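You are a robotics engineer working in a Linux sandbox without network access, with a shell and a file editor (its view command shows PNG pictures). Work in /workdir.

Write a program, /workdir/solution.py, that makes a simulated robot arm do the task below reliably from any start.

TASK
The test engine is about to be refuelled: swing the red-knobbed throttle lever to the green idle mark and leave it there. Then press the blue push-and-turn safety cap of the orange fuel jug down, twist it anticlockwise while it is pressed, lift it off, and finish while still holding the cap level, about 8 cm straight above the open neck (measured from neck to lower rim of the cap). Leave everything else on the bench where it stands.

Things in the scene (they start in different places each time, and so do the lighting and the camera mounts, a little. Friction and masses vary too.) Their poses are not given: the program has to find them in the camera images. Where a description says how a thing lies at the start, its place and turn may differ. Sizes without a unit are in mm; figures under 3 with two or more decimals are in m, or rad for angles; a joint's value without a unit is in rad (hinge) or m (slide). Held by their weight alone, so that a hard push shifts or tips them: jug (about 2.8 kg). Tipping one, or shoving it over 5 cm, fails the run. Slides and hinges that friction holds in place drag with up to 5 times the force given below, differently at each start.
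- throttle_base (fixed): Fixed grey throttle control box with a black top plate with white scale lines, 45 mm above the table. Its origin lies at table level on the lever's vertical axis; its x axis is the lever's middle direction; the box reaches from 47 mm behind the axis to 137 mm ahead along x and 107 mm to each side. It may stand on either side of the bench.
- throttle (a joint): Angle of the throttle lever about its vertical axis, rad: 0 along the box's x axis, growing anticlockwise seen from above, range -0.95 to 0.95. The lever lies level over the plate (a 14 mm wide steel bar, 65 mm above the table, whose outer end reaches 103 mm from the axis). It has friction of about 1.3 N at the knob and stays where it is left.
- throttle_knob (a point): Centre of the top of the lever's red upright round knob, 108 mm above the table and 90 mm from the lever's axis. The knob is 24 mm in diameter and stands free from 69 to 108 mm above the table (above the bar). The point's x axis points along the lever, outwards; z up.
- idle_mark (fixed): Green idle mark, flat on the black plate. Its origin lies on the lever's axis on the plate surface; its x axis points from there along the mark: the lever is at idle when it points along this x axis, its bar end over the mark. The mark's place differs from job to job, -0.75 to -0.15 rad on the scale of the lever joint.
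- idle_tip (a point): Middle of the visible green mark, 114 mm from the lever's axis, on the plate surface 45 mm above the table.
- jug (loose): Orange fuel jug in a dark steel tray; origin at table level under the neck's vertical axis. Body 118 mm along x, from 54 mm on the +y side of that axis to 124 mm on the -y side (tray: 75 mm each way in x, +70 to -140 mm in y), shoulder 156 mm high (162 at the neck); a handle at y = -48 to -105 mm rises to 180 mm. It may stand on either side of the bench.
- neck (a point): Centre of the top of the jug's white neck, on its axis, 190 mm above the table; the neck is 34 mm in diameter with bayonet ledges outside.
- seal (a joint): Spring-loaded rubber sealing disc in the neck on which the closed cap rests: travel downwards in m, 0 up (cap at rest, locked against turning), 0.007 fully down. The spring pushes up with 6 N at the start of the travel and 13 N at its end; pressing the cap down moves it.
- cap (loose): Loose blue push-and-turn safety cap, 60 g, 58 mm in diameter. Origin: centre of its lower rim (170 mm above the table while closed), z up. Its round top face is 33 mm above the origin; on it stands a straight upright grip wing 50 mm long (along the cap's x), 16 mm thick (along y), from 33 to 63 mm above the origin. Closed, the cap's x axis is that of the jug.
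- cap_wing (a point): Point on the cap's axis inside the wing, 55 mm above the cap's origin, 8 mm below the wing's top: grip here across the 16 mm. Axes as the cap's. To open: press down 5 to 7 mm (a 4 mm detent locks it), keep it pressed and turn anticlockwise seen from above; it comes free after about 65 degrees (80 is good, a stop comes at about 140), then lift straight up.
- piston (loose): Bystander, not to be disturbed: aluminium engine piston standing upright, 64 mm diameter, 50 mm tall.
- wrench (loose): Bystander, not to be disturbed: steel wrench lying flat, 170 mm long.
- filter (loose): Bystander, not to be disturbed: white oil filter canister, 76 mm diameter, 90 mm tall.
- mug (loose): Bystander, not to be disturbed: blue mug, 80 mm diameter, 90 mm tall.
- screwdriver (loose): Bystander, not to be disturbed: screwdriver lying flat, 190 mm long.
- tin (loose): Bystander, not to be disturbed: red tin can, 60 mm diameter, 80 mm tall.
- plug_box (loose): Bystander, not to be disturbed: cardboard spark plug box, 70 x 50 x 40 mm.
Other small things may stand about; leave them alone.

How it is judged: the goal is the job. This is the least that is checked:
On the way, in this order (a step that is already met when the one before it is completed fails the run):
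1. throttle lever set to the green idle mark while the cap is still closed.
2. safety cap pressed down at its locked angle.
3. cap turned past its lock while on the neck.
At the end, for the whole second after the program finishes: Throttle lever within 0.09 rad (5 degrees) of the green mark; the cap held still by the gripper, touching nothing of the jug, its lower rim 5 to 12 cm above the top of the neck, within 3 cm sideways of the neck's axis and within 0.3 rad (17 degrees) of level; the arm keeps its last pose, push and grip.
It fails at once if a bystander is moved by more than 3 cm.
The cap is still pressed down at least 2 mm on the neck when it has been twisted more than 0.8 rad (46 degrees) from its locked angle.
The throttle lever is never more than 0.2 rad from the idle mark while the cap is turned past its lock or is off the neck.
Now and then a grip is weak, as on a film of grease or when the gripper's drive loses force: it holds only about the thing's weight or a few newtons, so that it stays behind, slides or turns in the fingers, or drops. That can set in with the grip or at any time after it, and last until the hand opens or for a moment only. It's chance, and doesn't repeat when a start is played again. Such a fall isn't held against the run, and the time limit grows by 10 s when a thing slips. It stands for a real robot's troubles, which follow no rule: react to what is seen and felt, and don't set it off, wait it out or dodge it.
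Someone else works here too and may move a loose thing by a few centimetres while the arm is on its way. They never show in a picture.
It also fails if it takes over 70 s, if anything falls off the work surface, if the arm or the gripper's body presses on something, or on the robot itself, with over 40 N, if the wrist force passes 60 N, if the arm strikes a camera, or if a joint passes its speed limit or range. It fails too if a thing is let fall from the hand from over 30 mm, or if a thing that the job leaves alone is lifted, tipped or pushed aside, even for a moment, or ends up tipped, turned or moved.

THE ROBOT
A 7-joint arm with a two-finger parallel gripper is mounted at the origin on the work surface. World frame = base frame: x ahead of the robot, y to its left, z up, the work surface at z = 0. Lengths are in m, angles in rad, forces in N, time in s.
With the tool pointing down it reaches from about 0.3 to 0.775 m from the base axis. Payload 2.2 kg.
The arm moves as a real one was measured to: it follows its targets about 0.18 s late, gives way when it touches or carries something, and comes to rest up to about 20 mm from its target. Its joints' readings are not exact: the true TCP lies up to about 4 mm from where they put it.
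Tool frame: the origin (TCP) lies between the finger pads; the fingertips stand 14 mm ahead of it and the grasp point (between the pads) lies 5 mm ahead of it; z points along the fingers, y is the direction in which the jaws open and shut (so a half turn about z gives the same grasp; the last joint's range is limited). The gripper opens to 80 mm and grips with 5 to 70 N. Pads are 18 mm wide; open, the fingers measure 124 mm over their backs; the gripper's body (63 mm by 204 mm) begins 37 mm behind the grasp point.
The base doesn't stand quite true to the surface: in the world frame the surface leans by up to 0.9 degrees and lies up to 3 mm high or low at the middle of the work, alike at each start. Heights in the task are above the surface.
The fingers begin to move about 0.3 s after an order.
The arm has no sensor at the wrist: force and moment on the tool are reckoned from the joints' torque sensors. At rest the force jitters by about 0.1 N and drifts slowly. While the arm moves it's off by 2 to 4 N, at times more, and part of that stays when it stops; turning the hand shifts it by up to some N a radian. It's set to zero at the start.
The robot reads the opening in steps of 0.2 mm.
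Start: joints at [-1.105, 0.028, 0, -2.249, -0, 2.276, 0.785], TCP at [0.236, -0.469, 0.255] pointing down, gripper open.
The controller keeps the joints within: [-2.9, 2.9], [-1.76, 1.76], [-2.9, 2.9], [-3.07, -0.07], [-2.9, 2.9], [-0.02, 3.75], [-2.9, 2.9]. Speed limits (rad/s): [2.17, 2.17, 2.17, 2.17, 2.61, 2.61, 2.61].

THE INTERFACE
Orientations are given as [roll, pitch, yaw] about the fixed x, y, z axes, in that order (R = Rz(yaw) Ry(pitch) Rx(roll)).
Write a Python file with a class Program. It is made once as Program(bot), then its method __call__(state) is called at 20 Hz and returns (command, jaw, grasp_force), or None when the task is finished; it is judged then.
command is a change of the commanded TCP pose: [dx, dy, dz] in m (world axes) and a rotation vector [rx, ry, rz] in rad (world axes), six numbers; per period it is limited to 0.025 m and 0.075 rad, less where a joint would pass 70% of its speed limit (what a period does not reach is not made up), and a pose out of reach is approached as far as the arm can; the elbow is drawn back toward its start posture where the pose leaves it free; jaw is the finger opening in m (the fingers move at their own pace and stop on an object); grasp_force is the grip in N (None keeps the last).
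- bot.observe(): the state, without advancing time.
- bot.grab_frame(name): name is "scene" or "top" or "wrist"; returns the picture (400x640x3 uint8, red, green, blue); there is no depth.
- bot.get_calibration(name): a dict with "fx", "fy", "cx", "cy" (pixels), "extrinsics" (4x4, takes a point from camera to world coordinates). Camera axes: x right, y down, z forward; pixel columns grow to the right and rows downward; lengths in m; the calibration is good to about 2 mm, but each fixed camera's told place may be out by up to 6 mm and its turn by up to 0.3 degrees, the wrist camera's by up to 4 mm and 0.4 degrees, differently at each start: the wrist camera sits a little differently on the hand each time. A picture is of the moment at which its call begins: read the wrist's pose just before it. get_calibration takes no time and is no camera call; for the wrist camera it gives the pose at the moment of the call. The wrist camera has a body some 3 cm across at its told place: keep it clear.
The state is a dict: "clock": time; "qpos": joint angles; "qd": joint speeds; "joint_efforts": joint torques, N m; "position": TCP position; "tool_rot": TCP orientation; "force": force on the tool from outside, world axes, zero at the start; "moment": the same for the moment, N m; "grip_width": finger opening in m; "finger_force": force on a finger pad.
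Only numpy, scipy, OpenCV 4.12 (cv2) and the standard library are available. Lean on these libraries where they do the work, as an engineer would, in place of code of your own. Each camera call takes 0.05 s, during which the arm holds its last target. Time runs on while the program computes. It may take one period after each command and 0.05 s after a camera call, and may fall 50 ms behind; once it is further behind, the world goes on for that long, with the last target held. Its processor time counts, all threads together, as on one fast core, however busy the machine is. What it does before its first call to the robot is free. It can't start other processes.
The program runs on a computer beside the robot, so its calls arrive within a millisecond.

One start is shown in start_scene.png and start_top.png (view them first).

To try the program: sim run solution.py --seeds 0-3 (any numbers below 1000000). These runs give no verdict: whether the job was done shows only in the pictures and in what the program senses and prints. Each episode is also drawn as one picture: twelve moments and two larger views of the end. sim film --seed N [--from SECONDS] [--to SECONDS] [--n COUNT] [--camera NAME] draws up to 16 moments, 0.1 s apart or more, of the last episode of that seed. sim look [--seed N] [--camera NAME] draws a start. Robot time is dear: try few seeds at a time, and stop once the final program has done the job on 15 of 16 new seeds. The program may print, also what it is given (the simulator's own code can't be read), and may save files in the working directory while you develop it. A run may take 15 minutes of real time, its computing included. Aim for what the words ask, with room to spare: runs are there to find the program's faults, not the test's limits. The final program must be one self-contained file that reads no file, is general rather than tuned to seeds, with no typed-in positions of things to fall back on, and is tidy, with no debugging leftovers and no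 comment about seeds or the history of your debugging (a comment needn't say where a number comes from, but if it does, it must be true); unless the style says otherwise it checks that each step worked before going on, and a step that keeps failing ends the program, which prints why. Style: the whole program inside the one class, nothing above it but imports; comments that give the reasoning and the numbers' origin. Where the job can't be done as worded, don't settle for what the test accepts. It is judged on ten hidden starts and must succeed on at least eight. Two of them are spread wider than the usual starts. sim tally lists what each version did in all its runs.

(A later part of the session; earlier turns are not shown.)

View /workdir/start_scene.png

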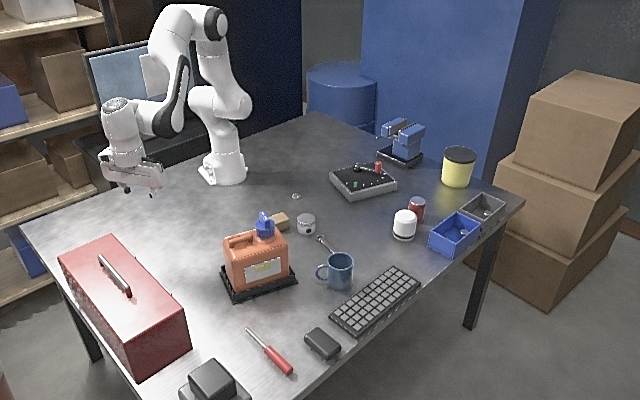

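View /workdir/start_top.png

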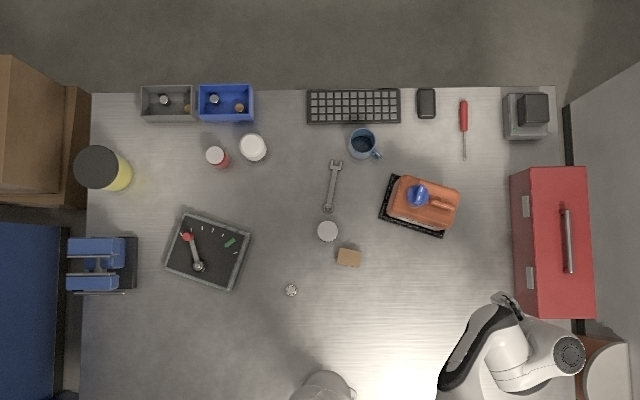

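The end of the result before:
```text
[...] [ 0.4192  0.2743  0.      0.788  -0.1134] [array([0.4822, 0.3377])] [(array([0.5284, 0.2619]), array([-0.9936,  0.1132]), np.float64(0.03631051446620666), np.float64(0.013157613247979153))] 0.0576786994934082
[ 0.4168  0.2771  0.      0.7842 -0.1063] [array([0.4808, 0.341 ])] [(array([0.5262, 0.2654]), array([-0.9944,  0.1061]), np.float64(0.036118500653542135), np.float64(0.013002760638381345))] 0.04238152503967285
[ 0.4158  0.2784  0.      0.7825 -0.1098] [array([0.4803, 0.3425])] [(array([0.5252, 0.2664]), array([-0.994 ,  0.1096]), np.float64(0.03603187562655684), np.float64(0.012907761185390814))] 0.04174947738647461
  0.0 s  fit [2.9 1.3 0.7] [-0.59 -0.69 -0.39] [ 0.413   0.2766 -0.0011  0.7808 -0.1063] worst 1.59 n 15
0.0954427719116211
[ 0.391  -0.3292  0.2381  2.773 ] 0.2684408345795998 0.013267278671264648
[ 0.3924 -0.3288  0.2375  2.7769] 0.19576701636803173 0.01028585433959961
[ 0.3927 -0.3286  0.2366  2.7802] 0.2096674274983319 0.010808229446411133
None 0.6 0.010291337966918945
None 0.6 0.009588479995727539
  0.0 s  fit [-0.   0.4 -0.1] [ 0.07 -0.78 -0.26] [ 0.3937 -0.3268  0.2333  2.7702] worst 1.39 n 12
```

```bash
cd /workdir; cat > dev/go.sh <<'E'
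#!/bin/bash
cd /workdir; cat solution.py dev/harness.py $2 > dev/logged.py; sim run dev/logged.py --seeds $1
E
chmod +x dev/go.sh; cat > dev/show.py <<'E'
import pickle,numpy as np,cv2,sys,glob
np.set_printoptions(precision=1,suppress=True,linewidth=200)
f=sorted(glob.glob('/workdir/data/run_*.pkl'))[int(sys.argv[1])]
t0,t1,k=float(sys.argv[2]),float(sys.argv[3]),int(sys.argv[4])
log,pics=pickle.load(open(f,'rb'))
off=np.zeros(6);rows=[]
for st,ref,r in log:
    if r is not None: off+=r[0]
    d=(st['tool_rot']-ref[3:]-[np.pi,0,0]+np.pi)%(2*np.pi)-np.pi
    if t0<=st['clock']<=t1: rows.append(('%.2f'%st['clock'],ref[:3]*1000,'%.0f'%np.degrees(ref[5]),'err',(st['position']-ref[:3])*1000,np.degrees(d),'cmd',(off[:3]+log[0][0]['position']-ref[:3])*1000,'F',st['force'],'%.2f'%st['moment'][2],round(st['grip_width']*1000,1),round(st['finger_force'],1)))
for r in rows[::k]: print(*r)
ims=[]
for p in pics:
    if len(sys.argv)>5 and not t0<=p[2]['clock']<=t1: continue
    im=p[3][...,::-1].copy();cv2.putText(im,'%.2f'%p[2]['clock'],(5,25),0,.8,(0,255,255),2);ims.append(cv2.resize(im,None,fx=.75,fy=.75,interpolation=cv2.INTER_AREA))
ims=ims[:28]
while len(ims)%4: ims.append(ims[0]*0)
cv2.imwrite('/workdir/dev/t.png',np.vstack([np.hstack(ims[i:i+4]) for i in range(0,len(ims),4)]))
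E
dev/go.sh 0; python3 dev/show.py -1 5 70 4
```

View /workdir/dev/t.png

```text
seed 0: ran (53.65 s)
  peaks (forces smoothed over 0.04 s; joint_speed as a share of its limit): {'wrist_N': 24.92, 'joint_speed': 0.58}
  printed:
     10.3 s  fit [-1.1 -3.1 -2.5] [-0.14  0.03 -0.39] [ 0.4211  0.2745 -0.0069  0.8142 -0.1099] worst 1.84 n 15
     22.1 s  mark 0.015 knob r 0.0878
     22.1 s  lever -0.041 rad from the idle mark
     32.1 s  mark 0.015 knob r 0.0879
     32.1 s  lever -0.054 rad from the idle mark
     42.2 s  mark 0.016 knob r 0.0879
     42.2 s  lever -0.061 rad from the idle mark
     52.2 s  mark 0.017 knob r 0.0879
     52.2 s  lever -0.056 rad from the idle mark
    Gave up at 52.2 s: the lever does not stay on the idle mark
    /workdir/data/run_17992175340.pkl
seed 0 drawn, picture: /workdir/pics/film_3_0.png
1 run
5.00 [530.9 274.7 350. ] 0 err [ 1.9 -0.8  2.1] [-0.9 -0.3 -0.3] cmd [-3.5 -0.5  7.6] F [-10.   -2.3  -2.8] 0.46 79.9 0.0
5.20 [530.9 274.7 350. ] 0 err [ 1.6 -0.2  1.5] [-0.7 -0.1 -0.6] cmd [-4.5 -0.2  6.6] F [-10.1  -3.   -1.9] 0.46 79.9 0.0
5.40 [530.9 274.7 350. ] 0 err [1.  0.7 1. ] [-0.3  0.1 -0.8] cmd [-5.2 -0.4  5.9] F [-9.5 -3.  -1.6] 0.42 79.9 0.0
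5.60 [530.9 274.7 350. ] 0 err [0.4 0.6 0.5] [-0.1  0.3 -0.4] cmd [-5.6 -0.9  5.5] F [-9.4 -3.1 -1.3] 0.44 79.9 0.0
5.85 [520.5 288.9 336.5] -7 err [ 10.3 -14.   13.5] [0.  0.2 6.6] cmd [-5.8 -0.8  5.2] F [-8.9 -3.  -1.1] 0.42 79.9 0.0
6.05 [500.  316.8 309.8] -20 err [ 24.5 -32.7  31. ] [ 0.4 -0.  15.8] cmd [-7.2  0.9  3.7] F [-7.7 -3.5  0.2] 0.41 79.9 0.0
6.25 [485.5 336.5 291. ] -30 err [ 14.6 -22.3  25.2] [ 0.6 -0.  13. ] cmd [-7.   1.   2.4] F [-6.1 -1.9 -1.1] 0.22 79.9 0.0
6.45 [484.8 337.6 290. ] -30 err [-8.4  2.   4.1] [0.3 0.3 3.5] cmd [-0.6 -3.6  3.3] F [-6.1  0.6 -0.2] 0.14 79.9 0.0
6.65 [484.8 337.6 290. ] -30 err [-6.9 -1.2 -0.5] [0.  0.4 0.8] cmd [ 6.3 -6.6  4.9] F [-6.4  1.5  0.2] 0.28 79.9 0.0
6.85 [484.8 337.6 290. ] -30 err [  0.7 -11.3  -0.2] [ 0.   0.1 -0.4] cmd [ 7.5 -2.   5.5] F [-6.9  1.9 -1.8] 0.34 79.9 0.0
7.05 [484.8 337.6 290. ] -30 err [ 1.5 -8.8  1.9] [ 0.2 -0.1 -0.2] cmd [6.5 4.4 4.9] F [-6.9  0.1 -1.7] 0.27 79.9 0.0
7.25 [484.8 337.6 290. ] -30 err [-0.5 -1.1  2.1] [ 0.3 -0.1  0.4] cmd [6.4 6.7 3.5] F [-5.6  0.4 -1.5] 0.22 79.9 0.0
7.45 [484.8 337.6 290. ] -30 err [-0.5  2.5  0.2] [ 0.3 -0.1  0.5] cmd [6.8 5.7 2.9] F [-5.4 -0.7 -1.3] 0.18 79.9 0.0
7.65 [484.8 337.6 290. ] -30 err [ 1.1  1.7 -1.3] [ 0.1 -0.2  0.2] cmd [6.5 4.4 3.4] F [-4.9  0.9 -1.1] 0.21 79.9 0.0
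7.85 [484.8 337.6 290. ] -30 err [ 2.3  0.3 -1.3] [ 0.1 -0.2  0.1] cmd [5.4 4.  4.3] F [-4.7  1.8 -1.4] 0.24 79.9 0.0
8.05 [484.8 337.6 290. ] -30 err [ 2.4  0.2 -1.4] [ 0.  -0.3  0. ] cmd [3.9 3.9 5.1] F [-4.5  1.9 -1.4] 0.23 79.9 0.0
8.25 [484.8 337.6 290. ] -30 err [ 2.1  0.6 -1.5] [ 0.  -0.4  0.1] cmd [2.6 3.6 6. ] F [-4.5  1.5 -1.1] 0.22 79.9 0.0
8.50 [484.8 337.6 290. ] -26 err [ 2.   0.7 -1.6] [-0.  -0.5 -3.5] cmd [1.4 3.1 6.9] F [-4.4  1.4 -1. ] 0.19 79.9 0.0
8.70 [484.8 337.6 290. ] -17 err [ 1.2  1.9 -1.6] [ -0.1  -0.5 -11.4] cmd [0.4 2.4 7.8] F [-5.   0.7 -0.8] 0.19 79.9 0.0
8.90 [484.8 337.6 290. ] -4 err [ 0.8  2.  -1.6] [ -0.2  -0.4 -16. ] cmd [-0.1  1.1  8.8] F [-6.  -0.2 -1.1] 0.23 79.9 0.0
9.10 [484.8 337.6 290. ] 11 err [ 0.6  1.9 -1.5] [ -0.3  -0.3 -17.7] cmd [-0.5 -0.1  9.8] F [-9.  -3.  -1.3] 0.37 79.9 0.0
9.30 [484.8 337.6 290. ] 25 err [ 0.8  1.  -0.9] [ -0.5  -0.1 -17.1] cmd [-0.9 -1.  10.4] F [-9.3 -3.7  0.3] 0.44 79.9 0.0
9.50 [484.8 337.6 290. ] 37 err [ 1.6 -0.9  0.2] [ -0.5   0.  -14.4] cmd [-1.7 -0.9 10.6] F [-9.4 -4.9 -2.3] 0.51 79.9 0.0
9.70 [484.8 337.6 290. ] 43 err [ 1.7 -1.4  0.7] [-0.4  0.1 -9.5] cmd [-2.8 -0.  10.2] F [-10.7  -8.4  -1.6] 0.66 79.9 0.0
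9.90 [484.8 337.6 290. ] 44 err [ 0.9 -0.3  0.8] [-0.2  0.1 -3.2] cmd [-3.5  0.4  9.7] F [-10.2  -9.7   0.2] 0.70 79.9 0.0
10.10 [484.8 337.6 290. ] 44 err [0.6 0.1 0.8] [-0.   0.1 -1.1] cmd [-3.9  0.4  9.3] F [-10.3 -10.2   0.6] 0.73 79.9 0.0
10.30 [484.7 337.6 288.3] 44 err [0.5 0.3 2.5] [ 0.1  0.1 -0.7] cmd [-4.2  0.3  8.8] F [ -9.9 -10.5   0.4] 0.72 79.9 0.0
10.55 [484.3 338.1 254.3] 45 err [ 0.7 -0.2 36.2] [ 0.1  0.1 -0.8] cmd [-4.4  0.   7.4] F [ -9.8 -10.    1.2] 0.72 79.9 0.0
10.75 [483.6 339.  198.7] 46 err [-2.1 -2.2 73.7] [ 0.2  0.3 -0.9] cmd [-3.4  0.6  0.5] F [-10.7  -9.2   3.7] 0.71 73.8 0.0
10.95 [483.  339.7 150.3] 46 err [-3.5 -1.2 64.1] [ 0.7 -0.  -0.9] cmd [-1.1  1.1 -5.4] F [-9.8 -8.1 -0.5] 0.67 60.6 0.0
11.15 [482.9 339.9 136.1] 47 err [-3.9 -0.4 13.6] [ 1.2  0.2 -0.6] cmd [ 1.5  1.1 -1.2] F [-11.4  -9.1  -1.9] 0.80 59.9 0.0
11.35 [482.9 339.9 136.1] 47 err [ -3.8  -1.5 -13. ] [ 1.   0.6 -0.3] cmd [ 3.9  1.6 10.1] F [-12.6  -8.8  -2.7] 0.83 59.9 0.0
11.55 [482.9 339.9 136.1] 47 err [ 1.2  1.3 -3. ] [ 0.3 -0.4  0.1] cmd [ 4.5  1.6 16.2] F [-11.6  -8.4  -3.2] 0.75 59.9 0.0
11.75 [482.9 339.9 136.1] 47 err [3.7 3.  7.6] [-0.2 -1.2  0.3] cmd [ 2.5 -0.  13.8] F [-10.4  -8.9  -2.3] 0.69 59.9 0.0
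11.95 [482.9 339.9 136.1] 47 err [2.7 1.8 8.2] [-0.3 -0.7  0.3] cmd [ 0.6 -1.5  8.8] F [-8.7 -8.1 -2.3] 0.60 59.9 0.0
12.15 [482.9 339.9 136.1] 47 err [1.6 0.1 7.2] [-0.3 -0.2  0.2] cmd [-0.5 -1.9  4.2] F [-8.6 -8.2 -1.7] 0.60 59.9 0.0
12.35 [482.9 339.9 136.1] 47 err [ 0.8 -0.7  4.3] [-0.3  0.1  0.2] cmd [-1.2 -1.6  0.8] F [-9.7 -7.4 -0.3] 0.62 59.9 0.0
12.55 [482.9 339.9 134. ] 47 err [-0.4 -1.4  2.3] [-0.2  0.5  0.3] cmd [-1.2 -0.9 -0.1] F [-9.1 -7.8 -0. ] 0.60 59.9 0.0
12.75 [482.9 339.9 126.1] 47 err [-1.1 -1.9  7.5] [-0.2  0.8  0.3] cmd [-0.7  0.1  0.1] F [-9.1 -7.4  0.4] 0.58 59.9 0.0
12.95 [482.9 339.9 115.1] 47 err [-1.1 -1.8 13.5] [-0.2  0.8  0.3] cmd [ 0.1  1.3 -0.3] F [-9.  -8.7  0.8] 0.62 59.9 0.0
13.15 [482.9 339.9 103.6] 47 err [-0.1 -0.8 14.1] [-0.2  0.3  0.3] cmd [ 0.3  2.  -1. ] F [-8.8 -8.5  0.9] 0.61 59.9 0.0
13.35 [482.9 339.9  94.7] 47 err [ 0.2 -0.5  9.6] [-0.2  0.1  0.3] cmd [ 0.2  2.3 -0.3] F [-11.   -9.6   0.8] 0.73 59.9 0.0
13.55 [482.9 339.9  91.1] 47 err [-0.3 -0.5  3.1] [-0.1  0.   0.1] cmd [0.3 2.6 1.3] F [-11.9  -8.    0.5] 0.72 59.9 0.0
13.75 [482.9 339.9  91.1] 47 err [-0.7 -0.5 -0.3] [0. 0. 0.] cmd [0.6 2.9 2.7] F [-11.1  -9.2   0.3] 0.72 59.9 0.0
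13.95 [482.9 339.9  91.1] 47 err [-0.7 -0.3 -0.2] [ 0. -0. -0.] cmd [1.  3.1 3.2] F [-11.3  -9.    0.5] 0.73 59.9 0.0
14.15 [482.9 339.9  91.1] 47 err [-0.7 -0.3 -0.2] [ 0.   0.  -0.1] cmd [1.4 3.3 3.4] F [-11.3  -8.9   0.5] 0.72 59.9 0.0
14.35 [482.9 339.9  91.1] 47 err [-0.7 -0.4 -0.3] [-0.   0.  -0.1] cmd [1.8 3.5 3.6] F [-11.4  -8.9   0.5] 0.74 49.3 0.0
14.55 [482.9 339.9  91.1] 47 err [-1.3  0.5 -0.3] [ 0.1 -0.  -0.1] cmd [2.3 3.6 3.7] F [-14.5  -8.9   1. ] 0.79 29.3 1.3
14.75 [483.2 339.6  91.1] 46 err [-2.6  2.1 -0.3] [ 0.  -0.   0.3] cmd [3.4 2.8 3.9] F [-14.7 -11.    0.9] 0.83 23.6 19.9
14.95 [486.  336.8  91.1] 44 err [-5.1  4.6 -0.3] [ 0.1 -0.   2.7] cmd [4.3 2.  4. ] F [-14.5  -9.3   0.4] 0.78 23.6 20.0
15.15 [490.6 331.6  91.1] 39 err [-8.2  8.  -0.2] [ 0.3 -0.1  5.8] cmd [5.5 1.1 4.1] F [-13.9  -5.4  -2.9] 0.78 23.6 20.1
15.35 [496.2 324.1  91.1] 33 err [-9.5 10.4 -0.2] [ 0.2 -0.2  7.5] cmd [6.8 0.2 4.2] F [-13.2  -4.1  -3.6] 0.68 23.6 20.0
15.55 [501.6 314.8  91.1] 27 err [-9.3 11.8 -0.1] [ 0.1 -0.2  8.4] cmd [ 7.9 -0.4  4.2] F [-15.7  -4.6  -3.3] 0.63 23.6 20.0
15.75 [506.  304.2  91.1] 19 err [-8.4 13.  -0.3] [0.  0.  8.8] cmd [ 9.  -0.7  4.3] F [-18.5  -5.    4.4] 0.49 23.6 20.0
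15.95 [509.1 293.2  91.1] 12 err [-7.3 13.7 -0.2] [-0.1  0.5  9. ] cmd [10.2 -0.9  4.4] F [-22.7  -3.3   4.7] 0.63 23.6 19.9
16.15 [510.7 282.8  91.1] 5 err [-6.1 13.5 -0.2] [-0.2  0.8  8.6] cmd [11.6 -1.1  4.5] F [-23.3  -2.9   4.8] 0.69 23.6 19.9
16.35 [511.1 274.   91.1] -0 err [-5.  12.2 -0.1] [-0.4  1.   7.6] cmd [13.1 -1.5  4.5] F [-24.7  -2.6   6.3] 0.78 23.6 19.9
16.55 [510.8 267.7  91.1] -4 err [-4.4 10.  -0.1] [-0.6  1.2  5.9] cmd [14.8 -2.   4.6] F [-21.4  -0.5   4.6] 0.67 23.6 19.9
16.75 [510.6 264.8  91.1] -6 err [-4.2  7.3 -0.1] [-0.7  1.1  3.5] cmd [16.6 -2.8  4.6] F [-22.8   1.2   4. ] 0.70 23.6 20.0
16.95 [510.5 264.6  91.1] -6 err [-4.3  4.8 -0.1] [-0.6  0.7  1.2] cmd [18.4 -4.1  4.7] F [-21.6   0.3   3.6] 0.63 23.6 20.0
17.15 [510.5 264.6  91.1] -6 err [-4.3  4.4 -0.1] [-0.5  0.4  0.5] cmd [20.2 -5.7  4.7] F [-22.6   1.1   4.7] 0.62 23.6 20.0
17.35 [510.5 264.6  91.1] -6 err [-4.3  3.6 -0.1] [-0.4  0.3  0.2] cmd [21.9 -7.3  4.8] F [-23.4   1.7   4.5] 0.56 23.6 20.1
17.55 [510.5 264.6  91.1] -6 err [-4.3  3.2 -0.1] [-0.2  0.4 -0.1] cmd [23.6 -8.6  4.8] F [-24.5   1.5   4.3] 0.55 23.6 20.1
17.75 [510.5 264.6  91.1] -6 err [-4.3  2.9 -0.1] [-0.   0.5 -0.2] cmd [25.3 -9.8  4.9] F [-25.8   2.1   4.5] 0.58 23.6 20.2
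17.95 [510.5 264.6  91.1] -6 err [-4.3  2.7 -0.2] [ 0.2  0.6 -0.3] cmd [ 27.1 -10.9   4.9] F [-26.2   2.5   4.4] 0.57 23.6 20.3
18.15 [510.5 264.6  91.1] -6 err [-4.3  2.5 -0.2] [ 0.3  0.6 -0.4] cmd [ 28.8 -11.9   5. ] F [-26.9   2.6   5.2] 0.58 23.6 20.4
18.35 [510.5 264.6  91.1] -6 err [-4.2  2.4 -0.2] [ 0.3  0.6 -0.3] cmd [ 30.5 -12.9   5.1] F [-27.8   2.7   5.1] 0.54 23.6 20.3
18.55 [510.5 264.6  91.1] -6 err [-4.2  2.4 -0.2] [ 0.2  0.5 -0.2] cmd [ 32.2 -13.9   5.1] F [-28.6   2.9   5.6] 0.47 23.6 20.3
18.75 [510.5 264.6  91.1] -6 err [-4.2  2.4 -0.2] [ 0.1  0.5 -0.2] cmd [ 33.8 -14.8   5.2] F [-29.7   3.2   5.6] 0.44 23.6 20.2
18.95 [510.5 264.6  91.1] -6 err [-4.1  2.4 -0.2] [ 0.1  0.4 -0.2] cmd [ 35.5 -15.8   5.3] F [-30.3   3.3   5.7] 0.41 23.6 20.2
19.15 [510.5 264.6  91.1] -6 err [-4.1  2.4 -0.2] [ 0.1  0.4 -0.1] cmd [ 37.1 -16.8   5.3] F [-31.1   3.6   5.9] 0.37 23.6 20.1
19.35 [510.5 264.6  91.1] -6 err [ 22.8 -13.4   4.9] [ 1.1 -3.3 -1.3] cmd [ 32.6 -14.7   4.1] F [-9.5 -2.3 -2.7] 0.45 39.5 0.0
19.55 [510.5 264.6  97.4] -6 err [ 28.8 -22.1  -2.3] [ 0.9 -3.6 -1.7] cmd [22.6 -4.9  1.9] F [-7.6 -1.2 -1.4] 0.34 57.9 0.0
19.75 [510.5 264.6 124.9] -6 err [ 23.6 -11.3 -30.3] [ 0.9 -3.5 -0.5] cmd [10.6  4.8  1.7] F [-7.3 -2.5 -1.1] 0.28 59.9 0.0
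19.95 [510.5 264.6 137.9] -6 err [ 15.6   3.6 -30. ] [ 0.7 -3.1  0.4] cmd [-0.3  5.8  7.6] F [-8.3 -2.1 -2.1] 0.34 59.9 0.0
20.15 [510.5 264.6 181.4] -6 err [  9.3   9.7 -47.5] [ 0.5 -2.5  0.5] cmd [-7.3  0.7 10.7] F [-7.5  0.  -2.2] 0.35 59.9 0.0
20.35 [510.5 264.6 239.7] -6 err [  3.    7.2 -67.4] [ 0.1 -1.5  0.3] cmd [-10.5  -4.2  12.4] F [-8.  -3.  -3.3] 0.33 59.9 0.0
20.55 [510.5 264.6 283.2] -6 err [ -5.7   2.  -51.1] [ 0.1 -0.7  0.1] cmd [-9.  -6.8 11.5] F [-6.1 -2.5 -2.6] 0.23 59.9 0.0
20.75 [510.5 264.6 290. ] -6 err [-9.8 -3.9 -4.3] [ 0.4 -0.5 -0.3] cmd [-3.8 -5.6  4.4] F [-8.1 -1.2  1. ] 0.36 59.9 0.0
20.95 [510.5 264.6 290. ] -6 err [-8.4 -6.   6.4] [ 0.4 -0.5 -0.5] cmd [ 1.6 -2.3 -4.1] F [-8.9 -1.4  0. ] 0.41 59.9 0.0
21.15 [510.5 264.6 290. ] -6 err [-6.8 -5.4 -5.2] [-0.3  0.4 -0.5] cmd [ 6.3  1.2 -4.6] F [-8.8 -2.1  1.2] 0.38 59.9 0.0
21.35 [510.5 264.6 290. ] -6 err [ -1.1  -1.8 -10.3] [-0.5  0.5 -0.5] cmd [8.3 3.2 0.8] F [-9.8 -1.7  1.4] 0.44 59.9 0.0
21.55 [510.5 264.6 290. ] -6 err [ 3.3  2.  -6.1] [-0.1 -0.  -0.3] cmd [7.2 2.8 5.6] F [-8.8 -0.8 -1.3] 0.40 59.9 0.0
21.75 [510.5 264.6 290. ] -6 err [ 5.4  3.8 -2.5] [ 0.1 -0.4 -0.3] cmd [4.3 0.8 7.7] F [-8.4 -0.6 -2.3] 0.40 59.9 0.0
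21.95 [510.5 264.6 290. ] -6 err [ 5.1  3.1 -2.3] [ 0.  -0.2 -0.3] cmd [ 1.1 -1.3  9. ] F [-8.2 -0.4 -1.9] 0.38 59.9 0.0
22.20 [510.5 264.5 283.4] -6 err [3.9 2.2 6.1] [-0.1  0.  -0.3] cmd [-1.6 -2.8 10. ] F [-7.8 -0.1 -2.2] 0.36 59.9 0.0
22.40 [510.4 263.5 241.3] -7 err [ 2.6  2.3 47.6] [-0.2  0.2  0.4] cmd [-3.6 -3.8  7.7] F [-7.4  0.9  0.2] 0.38 59.9 0.0
22.60 [510.2 262.1 184.8] -8 err [-2.4 -0.6 76.7] [-0.3  0.3  1.1] cmd [-3.  -3.3  0.1] F [-8.4 -1.6  1.7] 0.36 59.9 0.0
22.80 [510.1 261.2 142.7] -9 err [-3.9 -2.8 56. ] [-0.4 -0.   1.6] cmd [-0.7 -1.3 -4.6] F [-7.   0.5  0.3] 0.33 59.9 0.0
23.00 [510.1 261.  136.1] -9 err [-3.5 -4.2  3.8] [-0.8  0.1  1.6] cmd [1.6 1.5 1.1] F [-7.8 -3.7  0.8] 0.30 59.9 0.0
23.20 [510.1 261.  136.1] -9 err [ -3.5  -4.2 -12. ] [-0.9  0.2  1.4] cmd [ 3.9  4.3 11.9] F [-9.5 -3.5 -0.7] 0.35 59.9 0.0
23.40 [510.1 261.  136.1] -9 err [ 3.3  0.8 -0.2] [ 0.  -0.9  0.9] cmd [ 3.4  5.  15.8] F [-8.4 -2.5 -1.8] 0.35 59.9 0.0
23.60 [510.1 261.  136.1] -9 err [4.4 2.4 7.3] [ 0.5 -1.   0.3] cmd [ 0.7  3.7 12.8] F [-7.5 -2.6 -1.8] 0.30 59.9 0.0
23.80 [510.1 261.  136.1] -9 err [2.6 1.4 7. ] [ 0.3 -0.5 -0.1] cmd [-1.3  2.6  8.4] F [-7.5 -2.6 -1.2] 0.31 59.9 0.0
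24.00 [510.1 261.  136.1] -9 err [1.3 0.6 6.3] [ 0.1 -0.1 -0.2] cmd [-2.3  2.1  4.5] F [-7.3 -2.2 -1.4] 0.30 59.9 0.0
24.20 [510.1 261.  136.1] -9 err [0.5 0.3 4.3] [ 0.   0.1 -0.1] cmd [-2.8  1.9  1.4] F [-6.7 -2.5 -0.6] 0.26 59.9 0.0
24.40 [510.1 261.  134. ] -9 err [-0.7 -0.   2.9] [-0.2  0.4 -0.1] cmd [-2.7  1.8  0.1] F [-6.6 -3.3  0.4] 0.25 59.9 0.0
24.60 [510.1 261.  126.1] -9 err [-1.6 -0.4  7.9] [-0.3  0.7 -0.1] cmd [-1.9  2.   0. ] F [-7.2 -2.   0.9] 0.31 59.9 0.0
24.80 [510.1 261.  115.1] -9 err [-1.8 -0.6 13.5] [-0.3  0.7 -0.1] cmd [-0.8  2.3 -0.5] F [-8.8 -1.1  1.4] 0.39 59.9 0.0
25.00 [510.1 261.  103.6] -9 err [-1.  -0.3 13.8] [-0.1  0.3 -0.1] cmd [-0.   2.5 -1. ] F [-8.  -2.2  0.6] 0.32 59.9 0.0
25.20 [510.1 261.   94.7] -9 err [-0.7 -0.1  9.5] [ 0.   0.1 -0.1] cmd [ 0.4  2.6 -0.3] F [-8.6 -1.4 -0.8] 0.37 59.9 0.0
25.40 [510.1 261.   91.1] -9 err [-1.  -0.3  3.2] [ 0.   0.  -0.1] cmd [0.9 2.8 1.4] F [-7.4 -1.9 -0.1] 0.30 59.9 0.0
25.60 [510.1 261.   91.1] -9 err [-1.3 -0.5 -0.2] [ 0.   0.  -0.1] cmd [1.7 3.  2.7] F [-7.8 -1.8  0.5] 0.32 59.9 0.0
25.80 [510.1 261.   91.1] -9 err [-1.3 -0.4 -0.2] [ 0.   0.  -0.1] cmd [2.4 3.3 3.1] F [-7.9 -1.8  0.9] 0.34 59.9 0.0
26.00 [510.1 261.   91.1] -9 err [-1.3 -0.4 -0.2] [ 0.   0.  -0.1] cmd [3.2 3.5 3.3] F [-7.9 -1.8  1. ] 0.33 59.9 0.0
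26.20 [510.1 261.   91.1] -9 err [-1.3 -0.4 -0.2] [ 0.1  0.  -0.1] cmd [4.  3.8 3.4] F [-8.  -1.9  1. ] 0.33 49.3 0.0
26.40 [510.1 261.   91.1] -9 err [-1.   1.   0.2] [ 0.2 -0.1 -0. ] cmd [4.7 3.7 3.5] F [-6.8  0.1 -2.2] 0.30 29.3 1.5
26.60 [510.1 261.2  91.1] -8 err [-0.7  2.1  0.3] [ 0.3 -0.2 -0.1] cmd [5.  2.6 3.3] F [-8.6 -1.6 -0.6] 0.28 23.6 20.1
26.80 [510.3 262.6  91.1] -8 err [-0.9  0.7  0.3] [ 0.3 -0.2 -1. ] cmd [5.3 1.7 3.2] F [-8.4 -1.8 -0.6] 0.29 23.6 20.1
27.00 [510.5 264.1  91.1] -7 err [-1.1 -0.8  0.3] [ 0.3 -0.2 -2. ] cmd [5.6 1.2 3. ] F [-8.5 -2.5 -0.7] 0.29 23.6 20.1
27.20 [510.5 264.6  91.1] -6 err [-1.2 -1.2  0.4] [ 0.3 -0.2 -2.1] cmd [6.1 1.1 2.9] F [-8.7 -3.1 -0.6] 0.19 23.6 20.1
27.40 [510.5 264.6  91.1] -6 err [-1.2 -1.1  0.4] [ 0.3 -0.2 -1.8] cmd [6.5 1.4 2.8] F [-8.6 -3.  -0.6] 0.03 23.6 20.1
27.60 [510.5 264.6  91.1] -6 err [-1.  -0.5  0.3] [ 0.3 -0.2 -1.5] cmd [6.9 1.7 2.6] F [-9.2 -2.8 -0.1] 0.06 23.6 20.0
27.80 [510.5 264.6  91.1] -6 err [-0.9  0.2  0.3] [ 0.2 -0.1 -1. ] cmd [7.3 1.7 2.5] F [-10.   -3.1  -0.2] 0.07 23.6 20.0
28.00 [510.5 264.6  91.1] -6 err [-0.8  0.8  0.3] [ 0.2 -0.1 -0.6] cmd [7.6 1.5 2.4] F [-10.6  -2.8  -0.1] 0.08 23.6 20.0
28.20 [510.5 264.6  91.1] -6 err [-0.7  1.2  0.3] [ 0.1 -0.  -0.3] cmd [7.9 1.  2.2] F [-10.7  -2.5  -0.3] 0.07 23.6 20.0
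28.40 [510.5 264.6  91.1] -6 err [-0.7  1.4  0.3] [ 0.1  0.  -0.2] cmd [8.2 0.5 2.1] F [-10.7  -2.3   0.1] 0.03 23.6 20.0
28.60 [510.5 264.6  91.1] -6 err [-0.7  1.4  0.3] [ 0.1  0.  -0.1] cmd [ 8.5 -0.1  2. ] F [-10.7  -2.    0. ] -0.01 23.6 20.0
28.80 [510.5 264.6  91.1] -6 err [-0.7  1.4  0.3] [ 0.1  0.  -0.1] cmd [ 8.7 -0.6  1.9] F [-10.7  -1.8   0.1] -0.01 23.6 20.0
29.00 [510.5 264.6  91.1] -6 err [-0.6  1.4  0.3] [ 0.1  0.  -0.1] cmd [ 9.  -1.2  1.7] F [-10.8  -1.7   0.2] -0.02 23.6 20.0
29.20 [510.5 264.6  91.1] -6 err [-0.6  1.4  0.3] [ 0.1  0.  -0. ] cmd [ 9.3 -1.8  1.6] F [-11.   -1.6   0.3] -0.03 23.6 20.0
29.40 [510.5 264.6  91.1] -6 err [-0.6  1.4  0.3] [0.1 0.  0. ] cmd [ 9.5 -2.3  1.5] F [-11.   -1.4   0.2] -0.02 23.6 20.0
29.60 [510.5 264.6  91.1] -6 err [0.6 0.4 0.5] [ 0.  -0.1  0.5] cmd [ 9.6 -2.8  1.4] F [-10.1  -2.2  -0.9] 0.45 30.0 0.0
29.80 [510.5 264.6  91.1] -6 err [ 3.1 -3.4  0.2] [-0.  -0.1  0.7] cmd [ 8.6 -1.9  1.2] F [-9.1 -0.7 -1.1] 0.42 49.3 0.0
30.00 [510.5 264.6 111.1] -6 err [  3.3  -3.7 -20. ] [-0.  -0.1  0.7] cmd [6.7 0.3 1.5] F [-9.4 -0.4 -1.2] 0.41 59.7 0.0
30.20 [510.5 264.6 131.1] -6 err [  5.6  -2.2 -33.5] [-0.1  0.   0.7] cmd [4.  2.1 5.8] F [-8.6 -1.1 -3.1] 0.39 59.9 0.0
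30.40 [510.5 264.6 155.9] -6 err [  7.    0.2 -33.6] [-0.   0.1  0.8] cmd [-0.1  2.5 10.5] F [-6.8 -1.7 -2.7] 0.29 59.9 0.0
30.60 [510.5 264.6 210.6] -6 err [  5.6   1.5 -59.8] [-0.   0.1  1. ] cmd [-3.9  1.7 11.7] F [-6.6 -1.7 -2.4] 0.29 59.9 0.0
30.80 [510.5 264.6 265.2] -6 err [  2.1   1.1 -65.5] [-0.1  0.3  0.9] cmd [-5.9  0.9 12.9] F [-7.6 -2.  -1.5] 0.33 59.9 0.0
31.00 [510.5 264.6 290. ] -6 err [ -1.4  -0.1 -27.8] [0.1 0.1 0.4] cmd [-5.9  0.7  9.3] F [-7.3 -2.6 -0.8] 0.32 59.9 0.0
31.20 [510.5 264.6 290. ] -6 err [-4.6 -1.7  6.8] [ 0.5 -0.4 -0. ] cmd [-3.8  1.4  0.1] F [-7.3 -1.9 -0.2] 0.31 59.9 0.0
31.40 [510.5 264.6 290. ] -6 err [-5.  -1.9  2.2] [ 0.2 -0.  -0.1] cmd [-0.9  2.5 -5.3] F [-6.7 -1.8  0.3] 0.30 59.9 0.0
31.60 [510.5 264.6 290. ] -6 err [-5.7 -2.3 -8.3] [-0.4  0.9 -0.2] cmd [ 2.4  3.8 -2.8] F [-8.2 -2.   0.4] 0.37 59.9 0.0
31.80 [510.5 264.6 290. ] -6 err [-3.7 -1.3 -8.5] [-0.3  0.8 -0.2] cmd [5.3 4.9 2.8] F [-8.8 -2.6  0. ] 0.38 59.9 0.0
32.00 [510.5 264.6 290. ] -6 err [ 0.2  0.7 -2.9] [ 0.1  0.2 -0.1] cmd [6.1 4.9 5.8] F [-7.9 -2.1 -1.2] 0.35 59.9 0.0
32.25 [510.5 264.4 283.4] -6 err [2.5 1.8 6.9] [ 0.2 -0.2  0.1] cmd [5.  4.  6.1] F [-8.3 -2.4 -1.1] 0.37 59.9 0.0
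32.45 [510.3 263.1 241.3] -7 err [ 2.7  3.  47.4] [ 0.1 -0.1  0.9] cmd [3.5 3.  4. ] F [-8.2 -2.1  0.2] 0.37 59.9 0.0
32.65 [510.1 261.4 184.8] -8 err [ 3.1  4.8 74.1] [ 0.1 -0.2  1.3] cmd [ 1.9  1.5 -2.9] F [-7.9 -4.   3.5] 0.31 59.9 0.0
32.85 [509.9 260.1 142.7] -9 err [ 1.   4.1 51.2] [-0.1 -0.   1.1] cmd [ 0.8 -0.1 -5. ] F [-10.4  -0.8   0.8] 0.46 59.9 0.0
33.05 [509.9 259.9 136.1] -9 err [-1.4  0.4  1.5] [-0.5  0.4  0.4] cmd [ 1.3 -0.6  2.8] F [-8.6 -0.9  0.1] 0.36 59.9 0.0
33.25 [509.9 259.9 136.1] -9 err [ -1.1  -0.7 -10.2] [-0.6  0.4  0.2] cmd [ 2.2 -0.1 13.2] F [-7.8 -0.9 -0.2] 0.33 59.9 0.0
33.45 [509.9 259.9 136.1] -9 err [2.6 1.2 1.7] [ 0.1 -0.5  0.2] cmd [ 1.6 -0.3 16. ] F [-7.3 -0.8 -1.2] 0.32 59.9 0.0
33.65 [509.9 259.9 136.1] -9 err [4.7 2.3 9.1] [ 0.5 -1.1  0.2] cmd [-1.  -1.5 11.8] F [-8.  -0.7 -2.4] 0.37 59.9 0.0
33.85 [509.9 259.9 136.1] -9 err [2.8 1.3 7.8] [ 0.3 -0.8  0.1] cmd [-3.2 -2.6  6.7] F [-7.3 -0.6 -0.8] 0.32 59.9 0.0
34.05 [509.9 259.9 136.1] -9 err [-0.5 -0.4  4.8] [-0.  -0.3  0.1] cmd [-3.7 -2.7  3.2] F [-7.1 -1.  -0.3] 0.31 59.9 0.0
34.25 [509.9 259.9 135.9] -9 err [-2.2 -1.7  2.6] [-0.2 -0.1  0.1] cmd [-2.6 -2.   1.2] F [-7.3 -1.   0.4] 0.32 59.9 0.0
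34.45 [509.9 259.9 130.6] -9 err [-2.8 -2.4  5.5] [-0.4  0.1  0. ] cmd [-1.1 -0.7  0.6] F [-7.  -1.6  0.6] 0.28 59.9 0.0
34.65 [509.9 259.9 120.8] -9 err [-4.  -3.1 11.1] [-0.6  0.5  0. ] cmd [1.  1.  0.2] F [-6.8 -0.9  2.1] 0.29 59.9 0.0
34.85 [509.9 259.9 109.2] -9 err [-4.2 -3.2 14.3] [-0.7  0.5  0. ] cmd [ 3.6  3.  -0.4] F [-7.6 -1.8  2. ] 0.30 59.9 0.0
35.05 [509.9 259.9  98.7] -9 err [-2.9 -2.7 12.3] [-0.4  0.1  0. ] cmd [ 5.6  4.7 -0.4] F [-7.1 -1.1  0.4] 0.30 59.9 0.0
35.25 [509.9 259.9  92.1] -9 err [-1.7 -2.1  6.9] [-0.3 -0.1  0. ] cmd [7.  6.1 0.7] F [-7.9 -1.7 -0.1] 0.32 59.9 0.0
35.45 [509.9 259.9  91.1] -9 err [-0.1 -0.6  1. ] [-0.1 -0.1 -0.1] cmd [7.4 6.9 2. ] F [-8.2 -2.3 -0.7] 0.33 59.9 0.0
35.65 [509.9 259.9  91.1] -9 err [1.2 0.8 0.3] [-0.  -0.1 -0.1] cmd [6.9 6.7 2.7] F [-8.3 -3.2 -0.9] 0.32 59.9 0.0
35.85 [509.9 259.9  91.1] -9 err [1.8 1.3 0.9] [ 0.1 -0.1 -0.2] cmd [5.9 6.  2.4] F [-9.  -3.3 -1. ] 0.35 59.9 0.0
36.05 [509.9 259.9  91.1] -9 err [1.8 1.1 0.9] [ 0.1 -0.1 -0.2] cmd [4.8 5.3 1.9] F [-8.9 -3.3 -0.7] 0.35 57.9 0.0
36.25 [509.9 259.9  91.1] -9 err [1.9 1.1 0.9] [ 0.1 -0.1 -0.2] cmd [3.7 4.6 1.4] F [-8.7 -3.1 -0.7] 0.35 39.3 0.0
36.45 [509.9 259.9  91.1] -9 err [2.1 2.5 1. ] [ 0.3 -0.2 -0.1] cmd [2.5 3.5 0.8] F [-8.1 -0.9 -0.9] 0.25 23.6 20.0
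36.65 [510.  260.8  91.1] -9 err [2.  1.5 1. ] [ 0.3 -0.2 -0.7] cmd [1.6 2.5 0.4] F [-7.6 -1.6 -0.9] 0.24 23.6 20.0
36.85 [510.3 262.7  91.1] -8 err [ 1.7 -0.4  1. ] [ 0.3 -0.2 -2. ] cmd [ 0.8  1.7 -0. ] F [-7.2 -2.3 -0.7] 0.26 23.6 20.0
37.05 [510.5 264.4  91.1] -6 err [ 1.4 -1.9  1. ] [ 0.3 -0.2 -2.8] cmd [ 0.1  1.4 -0.4] F [-6.3 -3.1 -0.9] 0.16 23.6 20.0
37.25 [510.5 264.6  91.1] -6 err [ 1.4 -2.   1. ] [ 0.4 -0.2 -2.4] cmd [-0.5  1.7 -0.8] F [-4.6 -3.  -0.9] -0.11 23.6 20.1
37.45 [510.5 264.6  91.1] -6 err [ 1.5 -1.2  1. ] [ 0.4 -0.2 -1.9] cmd [-1.1  2.2 -1.2] F [-4.  -3.5 -0.2] -0.11 23.6 20.1
37.65 [510.5 264.6  91.1] -6 err [ 1.6 -0.6  0.9] [ 0.4 -0.2 -1.6] cmd [-1.7  2.5 -1.6] F [-4.  -3.8 -0. ] -0.13 23.6 20.1
37.85 [510.5 264.6  91.1] -6 err [ 1.7 -0.   0.9] [ 0.5 -0.2 -1.2] cmd [-2.4  2.6 -2. ] F [-3.8 -3.8  0.4] -0.15 23.6 20.1
38.05 [510.5 264.6  91.1] -6 err [1.7 0.5 0.9] [ 0.5 -0.2 -0.8] cmd [-3.1  2.5 -2.3] F [-4.7 -3.8  1. ] -0.09 23.6 20.1
38.25 [510.5 264.6  91.1] -6 err [1.6 0.6 0.9] [ 0.5 -0.2 -0.4] cmd [-3.7  2.2 -2.7] F [-4.2 -4.6  1.4] -0.11 23.6 20.1
38.45 [510.5 264.6  91.1] -6 err [1.6 0.7 0.9] [ 0.5 -0.2 -0.2] cmd [-4.4  1.9 -3.1] F [-4.1 -4.4  1.6] -0.14 23.6 20.0
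38.65 [510.5 264.6  91.1] -6 err [1.6 0.7 0.9] [ 0.4 -0.3 -0.1] cmd [-5.   1.7 -3.4] F [-3.7 -3.9  1.7] -0.11 23.6 20.0
38.85 [510.5 264.6  91.1] -6 err [1.5 0.7 0.9] [ 0.4 -0.3 -0. ] cmd [-5.6  1.4 -3.8] F [-3.2 -3.6  1.8] -0.13 23.6 20.0
39.05 [510.5 264.6  91.1] -6 err [1.5 0.7 0.9] [ 0.4 -0.3  0. ] cmd [-6.2  1.1 -4.1] F [-2.4 -3.   1.2] -0.12 23.6 20.0
39.25 [510.5 264.6  91.1] -6 err [1.5 0.7 0.9] [ 0.3 -0.2  0.1] cmd [-6.8  0.8 -4.5] F [-2.2 -2.9  1.2] -0.10 23.6 20.0
39.45 [510.5 264.6  91.1] -6 err [1.4 0.7 0.9] [ 0.3 -0.2  0.1] cmd [-7.4  0.5 -4.9] F [-1.9 -3.   1.3] -0.10 23.6 20.0
39.65 [510.5 264.6  91.1] -6 err [-3.7 -0.1 -2.9] [-0.5  0.9  0.7] cmd [-7.   0.4 -4.6] F [-7.4 -2.4  1.2] 0.31 34.5 0.0
39.85 [510.5 264.6  92.8] -6 err [-6.3  0.4 -8.3] [-0.8  1.3  0.9] cmd [-4.4  0.3 -2. ] F [-7.3 -1.9  1.7] 0.31 54.3 0.0
40.05 [510.5 264.6 118.4] -6 err [ -6.2   0.5 -33.5] [-0.7  1.3  0.9] cmd [-0.6 -0.   2.7] F [-7.5 -2.   0.5] 0.32 59.9 0.0
40.25 [510.5 264.6 132.9] -6 err [ -1.8   2.1 -31.5] [-0.3  0.5  0.8] cmd [ 1.6 -0.9 10.3] F [-8.5 -3.2 -2.3] 0.35 59.9 0.0
40.45 [510.5 264.6 168. ] -6 err [  2.4   1.9 -35.6] [ 0.1 -0.2  0.6] cmd [ 1.  -2.2 12.5] F [-8.9 -0.5 -0.6] 0.42 59.9 0.0
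40.65 [510.5 264.6 225.4] -6 err [  2.3   0.4 -62.2] [ 0.  -0.1  0.5] cmd [-0.6 -2.8 11.7] F [-8.4  0.5 -1.1] 0.40 59.9 0.0
40.85 [510.5 264.6 275.3] -6 err [  2.    0.  -59.8] [-0.1  0.1  0.5] cmd [-1.8 -2.8 11.7] F [-9.1 -0.  -2.4] 0.44 59.9 0.0
41.05 [510.5 264.6 290. ] -6 err [  0.1  -0.9 -16.4] [ 0.1 -0.1  0.5] cmd [-2.4 -2.5  7. ] F [-8.5 -1.6 -0.7] 0.40 59.9 0.0
41.25 [510.5 264.6 290. ] -6 err [-2.3 -2.1  6.8] [ 0.3 -0.5  0.5] cmd [-1.4 -1.5 -1.5] F [-6.8 -1.8 -1.7] 0.29 59.9 0.0
41.45 [510.5 264.6 290. ] -6 err [-2.7 -2.4 -0.2] [-0.   0.1  0.3] cmd [ 0.1 -0.1 -4.8] F [-6.2 -1.1 -0.3] 0.29 59.9 0.0
41.65 [510.5 264.6 290. ] -6 err [-3.3 -2.7 -8.1] [-0.5  0.7  0.1] cmd [ 2.   1.4 -1.6] F [-7.5 -0.2 -1.1] 0.35 59.9 0.0
41.85 [510.5 264.6 290. ] -6 err [-2.7 -2.3 -7.7] [-0.5  0.7 -0.1] cmd [3.8 3.  3.3] F [-8.2 -0.7 -1.6] 0.37 59.9 0.0
42.05 [510.5 264.6 290. ] -6 err [ 0.1 -0.9 -3.7] [-0.2  0.2 -0.1] cmd [4.4 3.8 6.5] F [-8.4 -1.5 -3. ] 0.39 59.9 0.0
42.30 [510.5 264.4 283.4] -6 err [2.4 0.5 6.2] [ 0.1 -0.1  0.1] cmd [3.5 3.9 7.4] F [-8.1 -2.1 -3.4] 0.36 59.9 0.0
42.50 [510.3 262.9 241.3] -7 err [ 2.7  2.  47.5] [ 0.1 -0.1  0.9] cmd [2.  3.6 5.4] F [-8.  -2.3 -1.3] 0.34 59.9 0.0
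42.70 [510.  260.9 184.8] -9 err [ 2.7  3.9 75.6] [ 0.2 -0.3  1.4] cmd [ 0.4  2.9 -2.1] F [-6.  -1.9  0.6] 0.26 59.9 0.0
42.90 [509.8 259.5 142.7] -10 err [ 0.2  3.8 52.6] [ 0.1 -0.1  1.3] cmd [-0.2  1.7 -5.1] F [-7.6 -0.9 -0.3] 0.33 59.9 0.0
43.10 [509.8 259.2 136.1] -10 err [-2.3  1.2  1.8] [-0.4  0.4  0.5] cmd [0.8 1.  2.2] F [-8.4 -2.4 -0.7] 0.34 59.9 0.0
43.30 [509.8 259.2 136.1] -10 err [ -2.   -0.4 -10.9] [-0.6  0.5  0.2] cmd [ 2.3  1.2 12.9] F [-7.6 -0.9 -0.4] 0.33 59.9 0.0
43.50 [509.8 259.2 136.1] -10 err [1.9 1.3 1. ] [ 0.2 -0.5  0.2] cmd [ 2.1  0.9 16.1] F [-8.5 -0.5 -2. ] 0.39 59.9 0.0
43.70 [509.8 259.2 136.1] -10 err [4.  2.4 8.8] [ 0.6 -1.1  0.1] cmd [-0.1 -0.4 12.2] F [-9.1 -0.9 -1.5] 0.42 59.9 0.0
43.90 [509.8 259.2 136.1] -10 err [2.6 1.4 8.2] [ 0.3 -0.7  0.1] cmd [-2.  -1.5  7.1] F [-8.2 -0.9 -1.4] 0.36 59.9 0.0
44.10 [509.8 259.2 136.1] -10 err [ 0.5 -0.4  6.2] [ 0.  -0.3  0. ] cmd [-2.8 -1.7  2.8] F [-7.6 -1.8 -0.5] 0.32 59.9 0.0
44.30 [509.8 259.2 135.9] -10 err [-1.2 -1.5  2.8] [-0.2  0.   0. ] cmd [-2.4 -1.   0.4] F [-7.8 -1.4 -0.5] 0.32 59.9 0.0
44.50 [509.8 259.2 130.6] -10 err [-2.3 -2.   4.7] [-0.4  0.3  0. ] cmd [-1.3  0.1  0.1] F [-8.  -1.6 -0.7] 0.34 59.9 0.0
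44.70 [509.8 259.2 120.8] -10 err [-3.4 -2.6 10.7] [-0.7  0.6 -0. ] cmd [0.5 1.5 0.1] F [-8.8 -1.1  0.3] 0.37 59.9 0.0
44.90 [509.8 259.2 109.2] -10 err [-2.6 -2.2 14.4] [-0.5  0.4 -0.1] cmd [ 2.3  3.  -0.5] F [-8.2 -1.8  0.5] 0.33 59.9 0.0
45.10 [509.8 259.2  98.7] -10 err [-1.5 -1.6 12.3] [-0.2  0.1 -0.1] cmd [ 3.4  4.  -0.6] F [-7.9 -2.9 -0.9] 0.31 59.9 0.0
45.30 [509.8 259.2  92.1] -10 err [-1.4 -1.6  6.7] [-0.1 -0.  -0.2] cmd [4.3 5.  0.6] F [-8.  -2.3 -0.9] 0.32 59.9 0.0
45.50 [509.8 259.2  91.1] -10 err [-1.8 -1.7  0.6] [-0.1 -0.  -0.2] cmd [5.3 6.  2.2] F [-8.5 -2.8 -0.6] 0.33 59.9 0.0
45.70 [509.8 259.2  91.1] -10 err [-0.8 -0.5  0.5] [ 0.  -0.1 -0.1] cmd [6.1 6.6 2.9] F [-8.5 -2.8 -1. ] 0.34 59.9 0.0
45.90 [509.8 259.2  91.1] -10 err [0.6 0.8 1.9] [ 0.2 -0.3 -0.1] cmd [6.  6.3 2.2] F [-8.9 -2.3 -1.3] 0.38 59.9 0.0
46.10 [509.8 259.2  91.1] -10 err [0.7 0.8 1.8] [ 0.2 -0.3 -0.1] cmd [5.5 5.8 1. ] F [-8.9 -2.4 -1.2] 0.36 57.9 0.0
46.30 [509.8 259.2  91.1] -10 err [0.3 0.6 0.7] [ 0.1 -0.2 -0.1] cmd [5.2 5.4 0.3] F [-8.5 -2.2 -1.1] 0.34 39.3 0.0
46.50 [509.8 259.2  91.1] -10 err [1.  2.9 0.4] [ 0.2 -0.2 -0. ] cmd [4.9 4.3 0.1] F [-12.4  -2.6   1.2] 0.41 23.6 20.0
46.70 [510.  260.3  91.1] -9 err [0.8 1.9 0.4] [ 0.3 -0.2 -0.7] cmd [ 4.5  3.1 -0.1] F [-11.6  -3.1   1.9] 0.41 23.6 20.0
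46.90 [510.3 262.5  91.1] -8 err [ 0.5 -0.3  0.4] [ 0.2 -0.2 -2.1] cmd [ 4.1  2.1 -0.2] F [-10.9  -3.6   1.8] 0.40 23.6 20.0
47.10 [510.5 264.3  91.1] -6 err [ 0.2 -2.   0.4] [ 0.3 -0.1 -2.9] cmd [ 3.9  1.8 -0.3] F [-9.7 -3.2  1.4] 0.17 23.6 20.0
47.30 [510.5 264.6  91.1] -6 err [ 0.3 -1.4  0.4] [ 0.4 -0.1 -2.3] cmd [ 3.7  2.  -0.5] F [-8.4 -2.  -0.1] 0.06 23.6 20.1
47.50 [510.5 264.6  91.1] -6 err [ 0.4 -0.4  0.4] [ 0.4 -0.1 -1.7] cmd [ 3.5  2.1 -0.7] F [-8.1 -2.5 -0. ] 0.04 23.6 20.1
47.70 [510.5 264.6  91.1] -6 err [0.5 0.2 0.4] [ 0.4 -0.1 -1.3] cmd [ 3.3  2.1 -0.8] F [-8.2 -2.6  0.2] 0.02 23.6 20.1
47.90 [510.5 264.6  91.1] -6 err [0.6 0.6 0.4] [ 0.4  0.  -0.9] cmd [ 3.1  1.9 -1. ] F [-7.8 -2.2  0.3] -0.01 23.6 20.1
48.10 [510.5 264.6  91.1] -6 err [0.7 1.  0.4] [ 0.4  0.  -0.6] cmd [ 2.8  1.5 -1.1] F [-7.5 -2.1  0. ] -0.05 23.6 20.1
48.30 [510.5 264.6  91.1] -6 err [0.7 1.2 0.3] [ 0.4  0.1 -0.4] cmd [ 2.6  1.1 -1.2] F [-7.7 -1.9  0.1] -0.08 23.6 20.1
48.50 [510.5 264.6  91.1] -6 err [0.7 1.3 0.3] [ 0.4  0.1 -0.3] cmd [ 2.3  0.6 -1.4] F [-7.4 -1.8  0. ] -0.04 23.6 20.1
48.70 [510.5 264.6  91.1] -6 err [0.8 1.2 0.3] [ 0.3  0.  -0.2] cmd [ 2.   0.1 -1.5] F [-7.3 -1.1 -0.1] -0.06 23.6 20.0
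48.90 [510.5 264.6  91.1] -6 err [0.8 1.2 0.3] [ 0.3  0.  -0.1] cmd [ 1.7 -0.4 -1.6] F [-7.4 -0.8  0.4] -0.12 23.6 20.0
49.10 [510.5 264.6  91.1] -6 err [0.8 1.2 0.3] [ 0.3 -0.  -0. ] cmd [ 1.4 -0.9 -1.8] F [-7.1 -0.4  0.3] -0.10 23.6 20.0
49.30 [510.5 264.6  91.1] -6 err [0.8 1.2 0.3] [ 0.2 -0.   0. ] cmd [ 1.  -1.4 -1.9] F [-6.8 -0.4  0.1] -0.07 23.6 20.0
49.50 [510.5 264.6  91.1] -6 err [0.8 1.2 0.3] [ 0.2 -0.   0.1] cmd [ 0.7 -1.9 -2. ] F [-6.6 -0.2  0.3] -0.10 23.6 20.0
49.70 [510.5 264.6  91.1] -6 err [-1.   0.1 -1.5] [-0.2  0.4  0.8] cmd [ 0.7 -2.2 -1.8] F [-7.7 -2.3 -0.7] 0.33 34.5 0.0
49.90 [510.5 264.6  92.8] -6 err [-1.8 -0.6 -5.3] [-0.4  0.6  0.9] cmd [ 1.5 -2.  -0.4] F [-7.7 -2.7  0.1] 0.31 54.3 0.0
50.10 [510.5 264.6 118.4] -6 err [ -1.4  -1.1 -30.8] [-0.4  0.5  0.8] cmd [ 2.4 -1.5  2.5] F [-7.5 -2.4 -0.5] 0.31 59.9 0.0
50.30 [510.5 264.6 132.9] -6 err [  1.5  -0.4 -31.3] [-0.3  0.3  0.8] cmd [ 2.3 -1.   9.4] F [-8.1 -2.4 -2.9] 0.34 59.9 0.0
50.50 [510.5 264.6 168. ] -6 err [  3.9   0.6 -36.8] [-0.  -0.1  0.8] cmd [ 0.4 -1.2 12.1] F [-8.6 -1.2 -2.5] 0.39 59.9 0.0
50.70 [510.5 264.6 225.4] -6 err [  3.   0. -63.] [-0.1 -0.   0.8] cmd [-1.7 -1.4 11.9] F [-8.  -2.6 -2.6] 0.34 59.9 0.0
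50.90 [510.5 264.6 275.3] -6 err [  2.1  -0.5 -59.7] [-0.3  0.1  0.7] cmd [-3.2 -1.2 12. ] F [-8.2 -1.6 -3. ] 0.37 59.9 0.0
51.10 [510.5 264.6 290. ] -6 err [ -0.   -1.8 -15.9] [-0.1 -0.2  0.6] cmd [-3.7 -0.5  7.1] F [-9.2 -3.1 -1.7] 0.39 59.9 0.0
51.30 [510.5 264.6 290. ] -6 err [-2.3 -3.   7. ] [ 0.2 -0.6  0.2] cmd [-2.7  1.1 -1.7] F [-8.9 -0.6 -1.2] 0.42 59.9 0.0
51.50 [510.5 264.6 290. ] -6 err [-2.9 -2.9 -0.4] [-0.2 -0.  -0. ] cmd [-1.1  2.9 -5. ] F [-8.1 -0.1  0.1] 0.39 59.9 0.0
51.70 [510.5 264.6 290. ] -6 err [-3.8 -2.8 -8.5] [-0.7  0.7 -0. ] cmd [ 1.   4.6 -1.6] F [-7.4 -1.6  0.2] 0.31 59.9 0.0
51.90 [510.5 264.6 290. ] -6 err [-2.9 -2.  -7.7] [-0.6  0.6 -0. ] cmd [3.1 6.1 3.5] F [-8.2 -2.3 -1.4] 0.34 59.9 0.0
52.10 [510.5 264.6 290. ] -6 err [ 0.2 -0.3 -3. ] [-0.3  0.1 -0. ] cmd [3.7 6.6 6.4] F [-9.2 -3.  -3.1] 0.40 59.9 0.0
```

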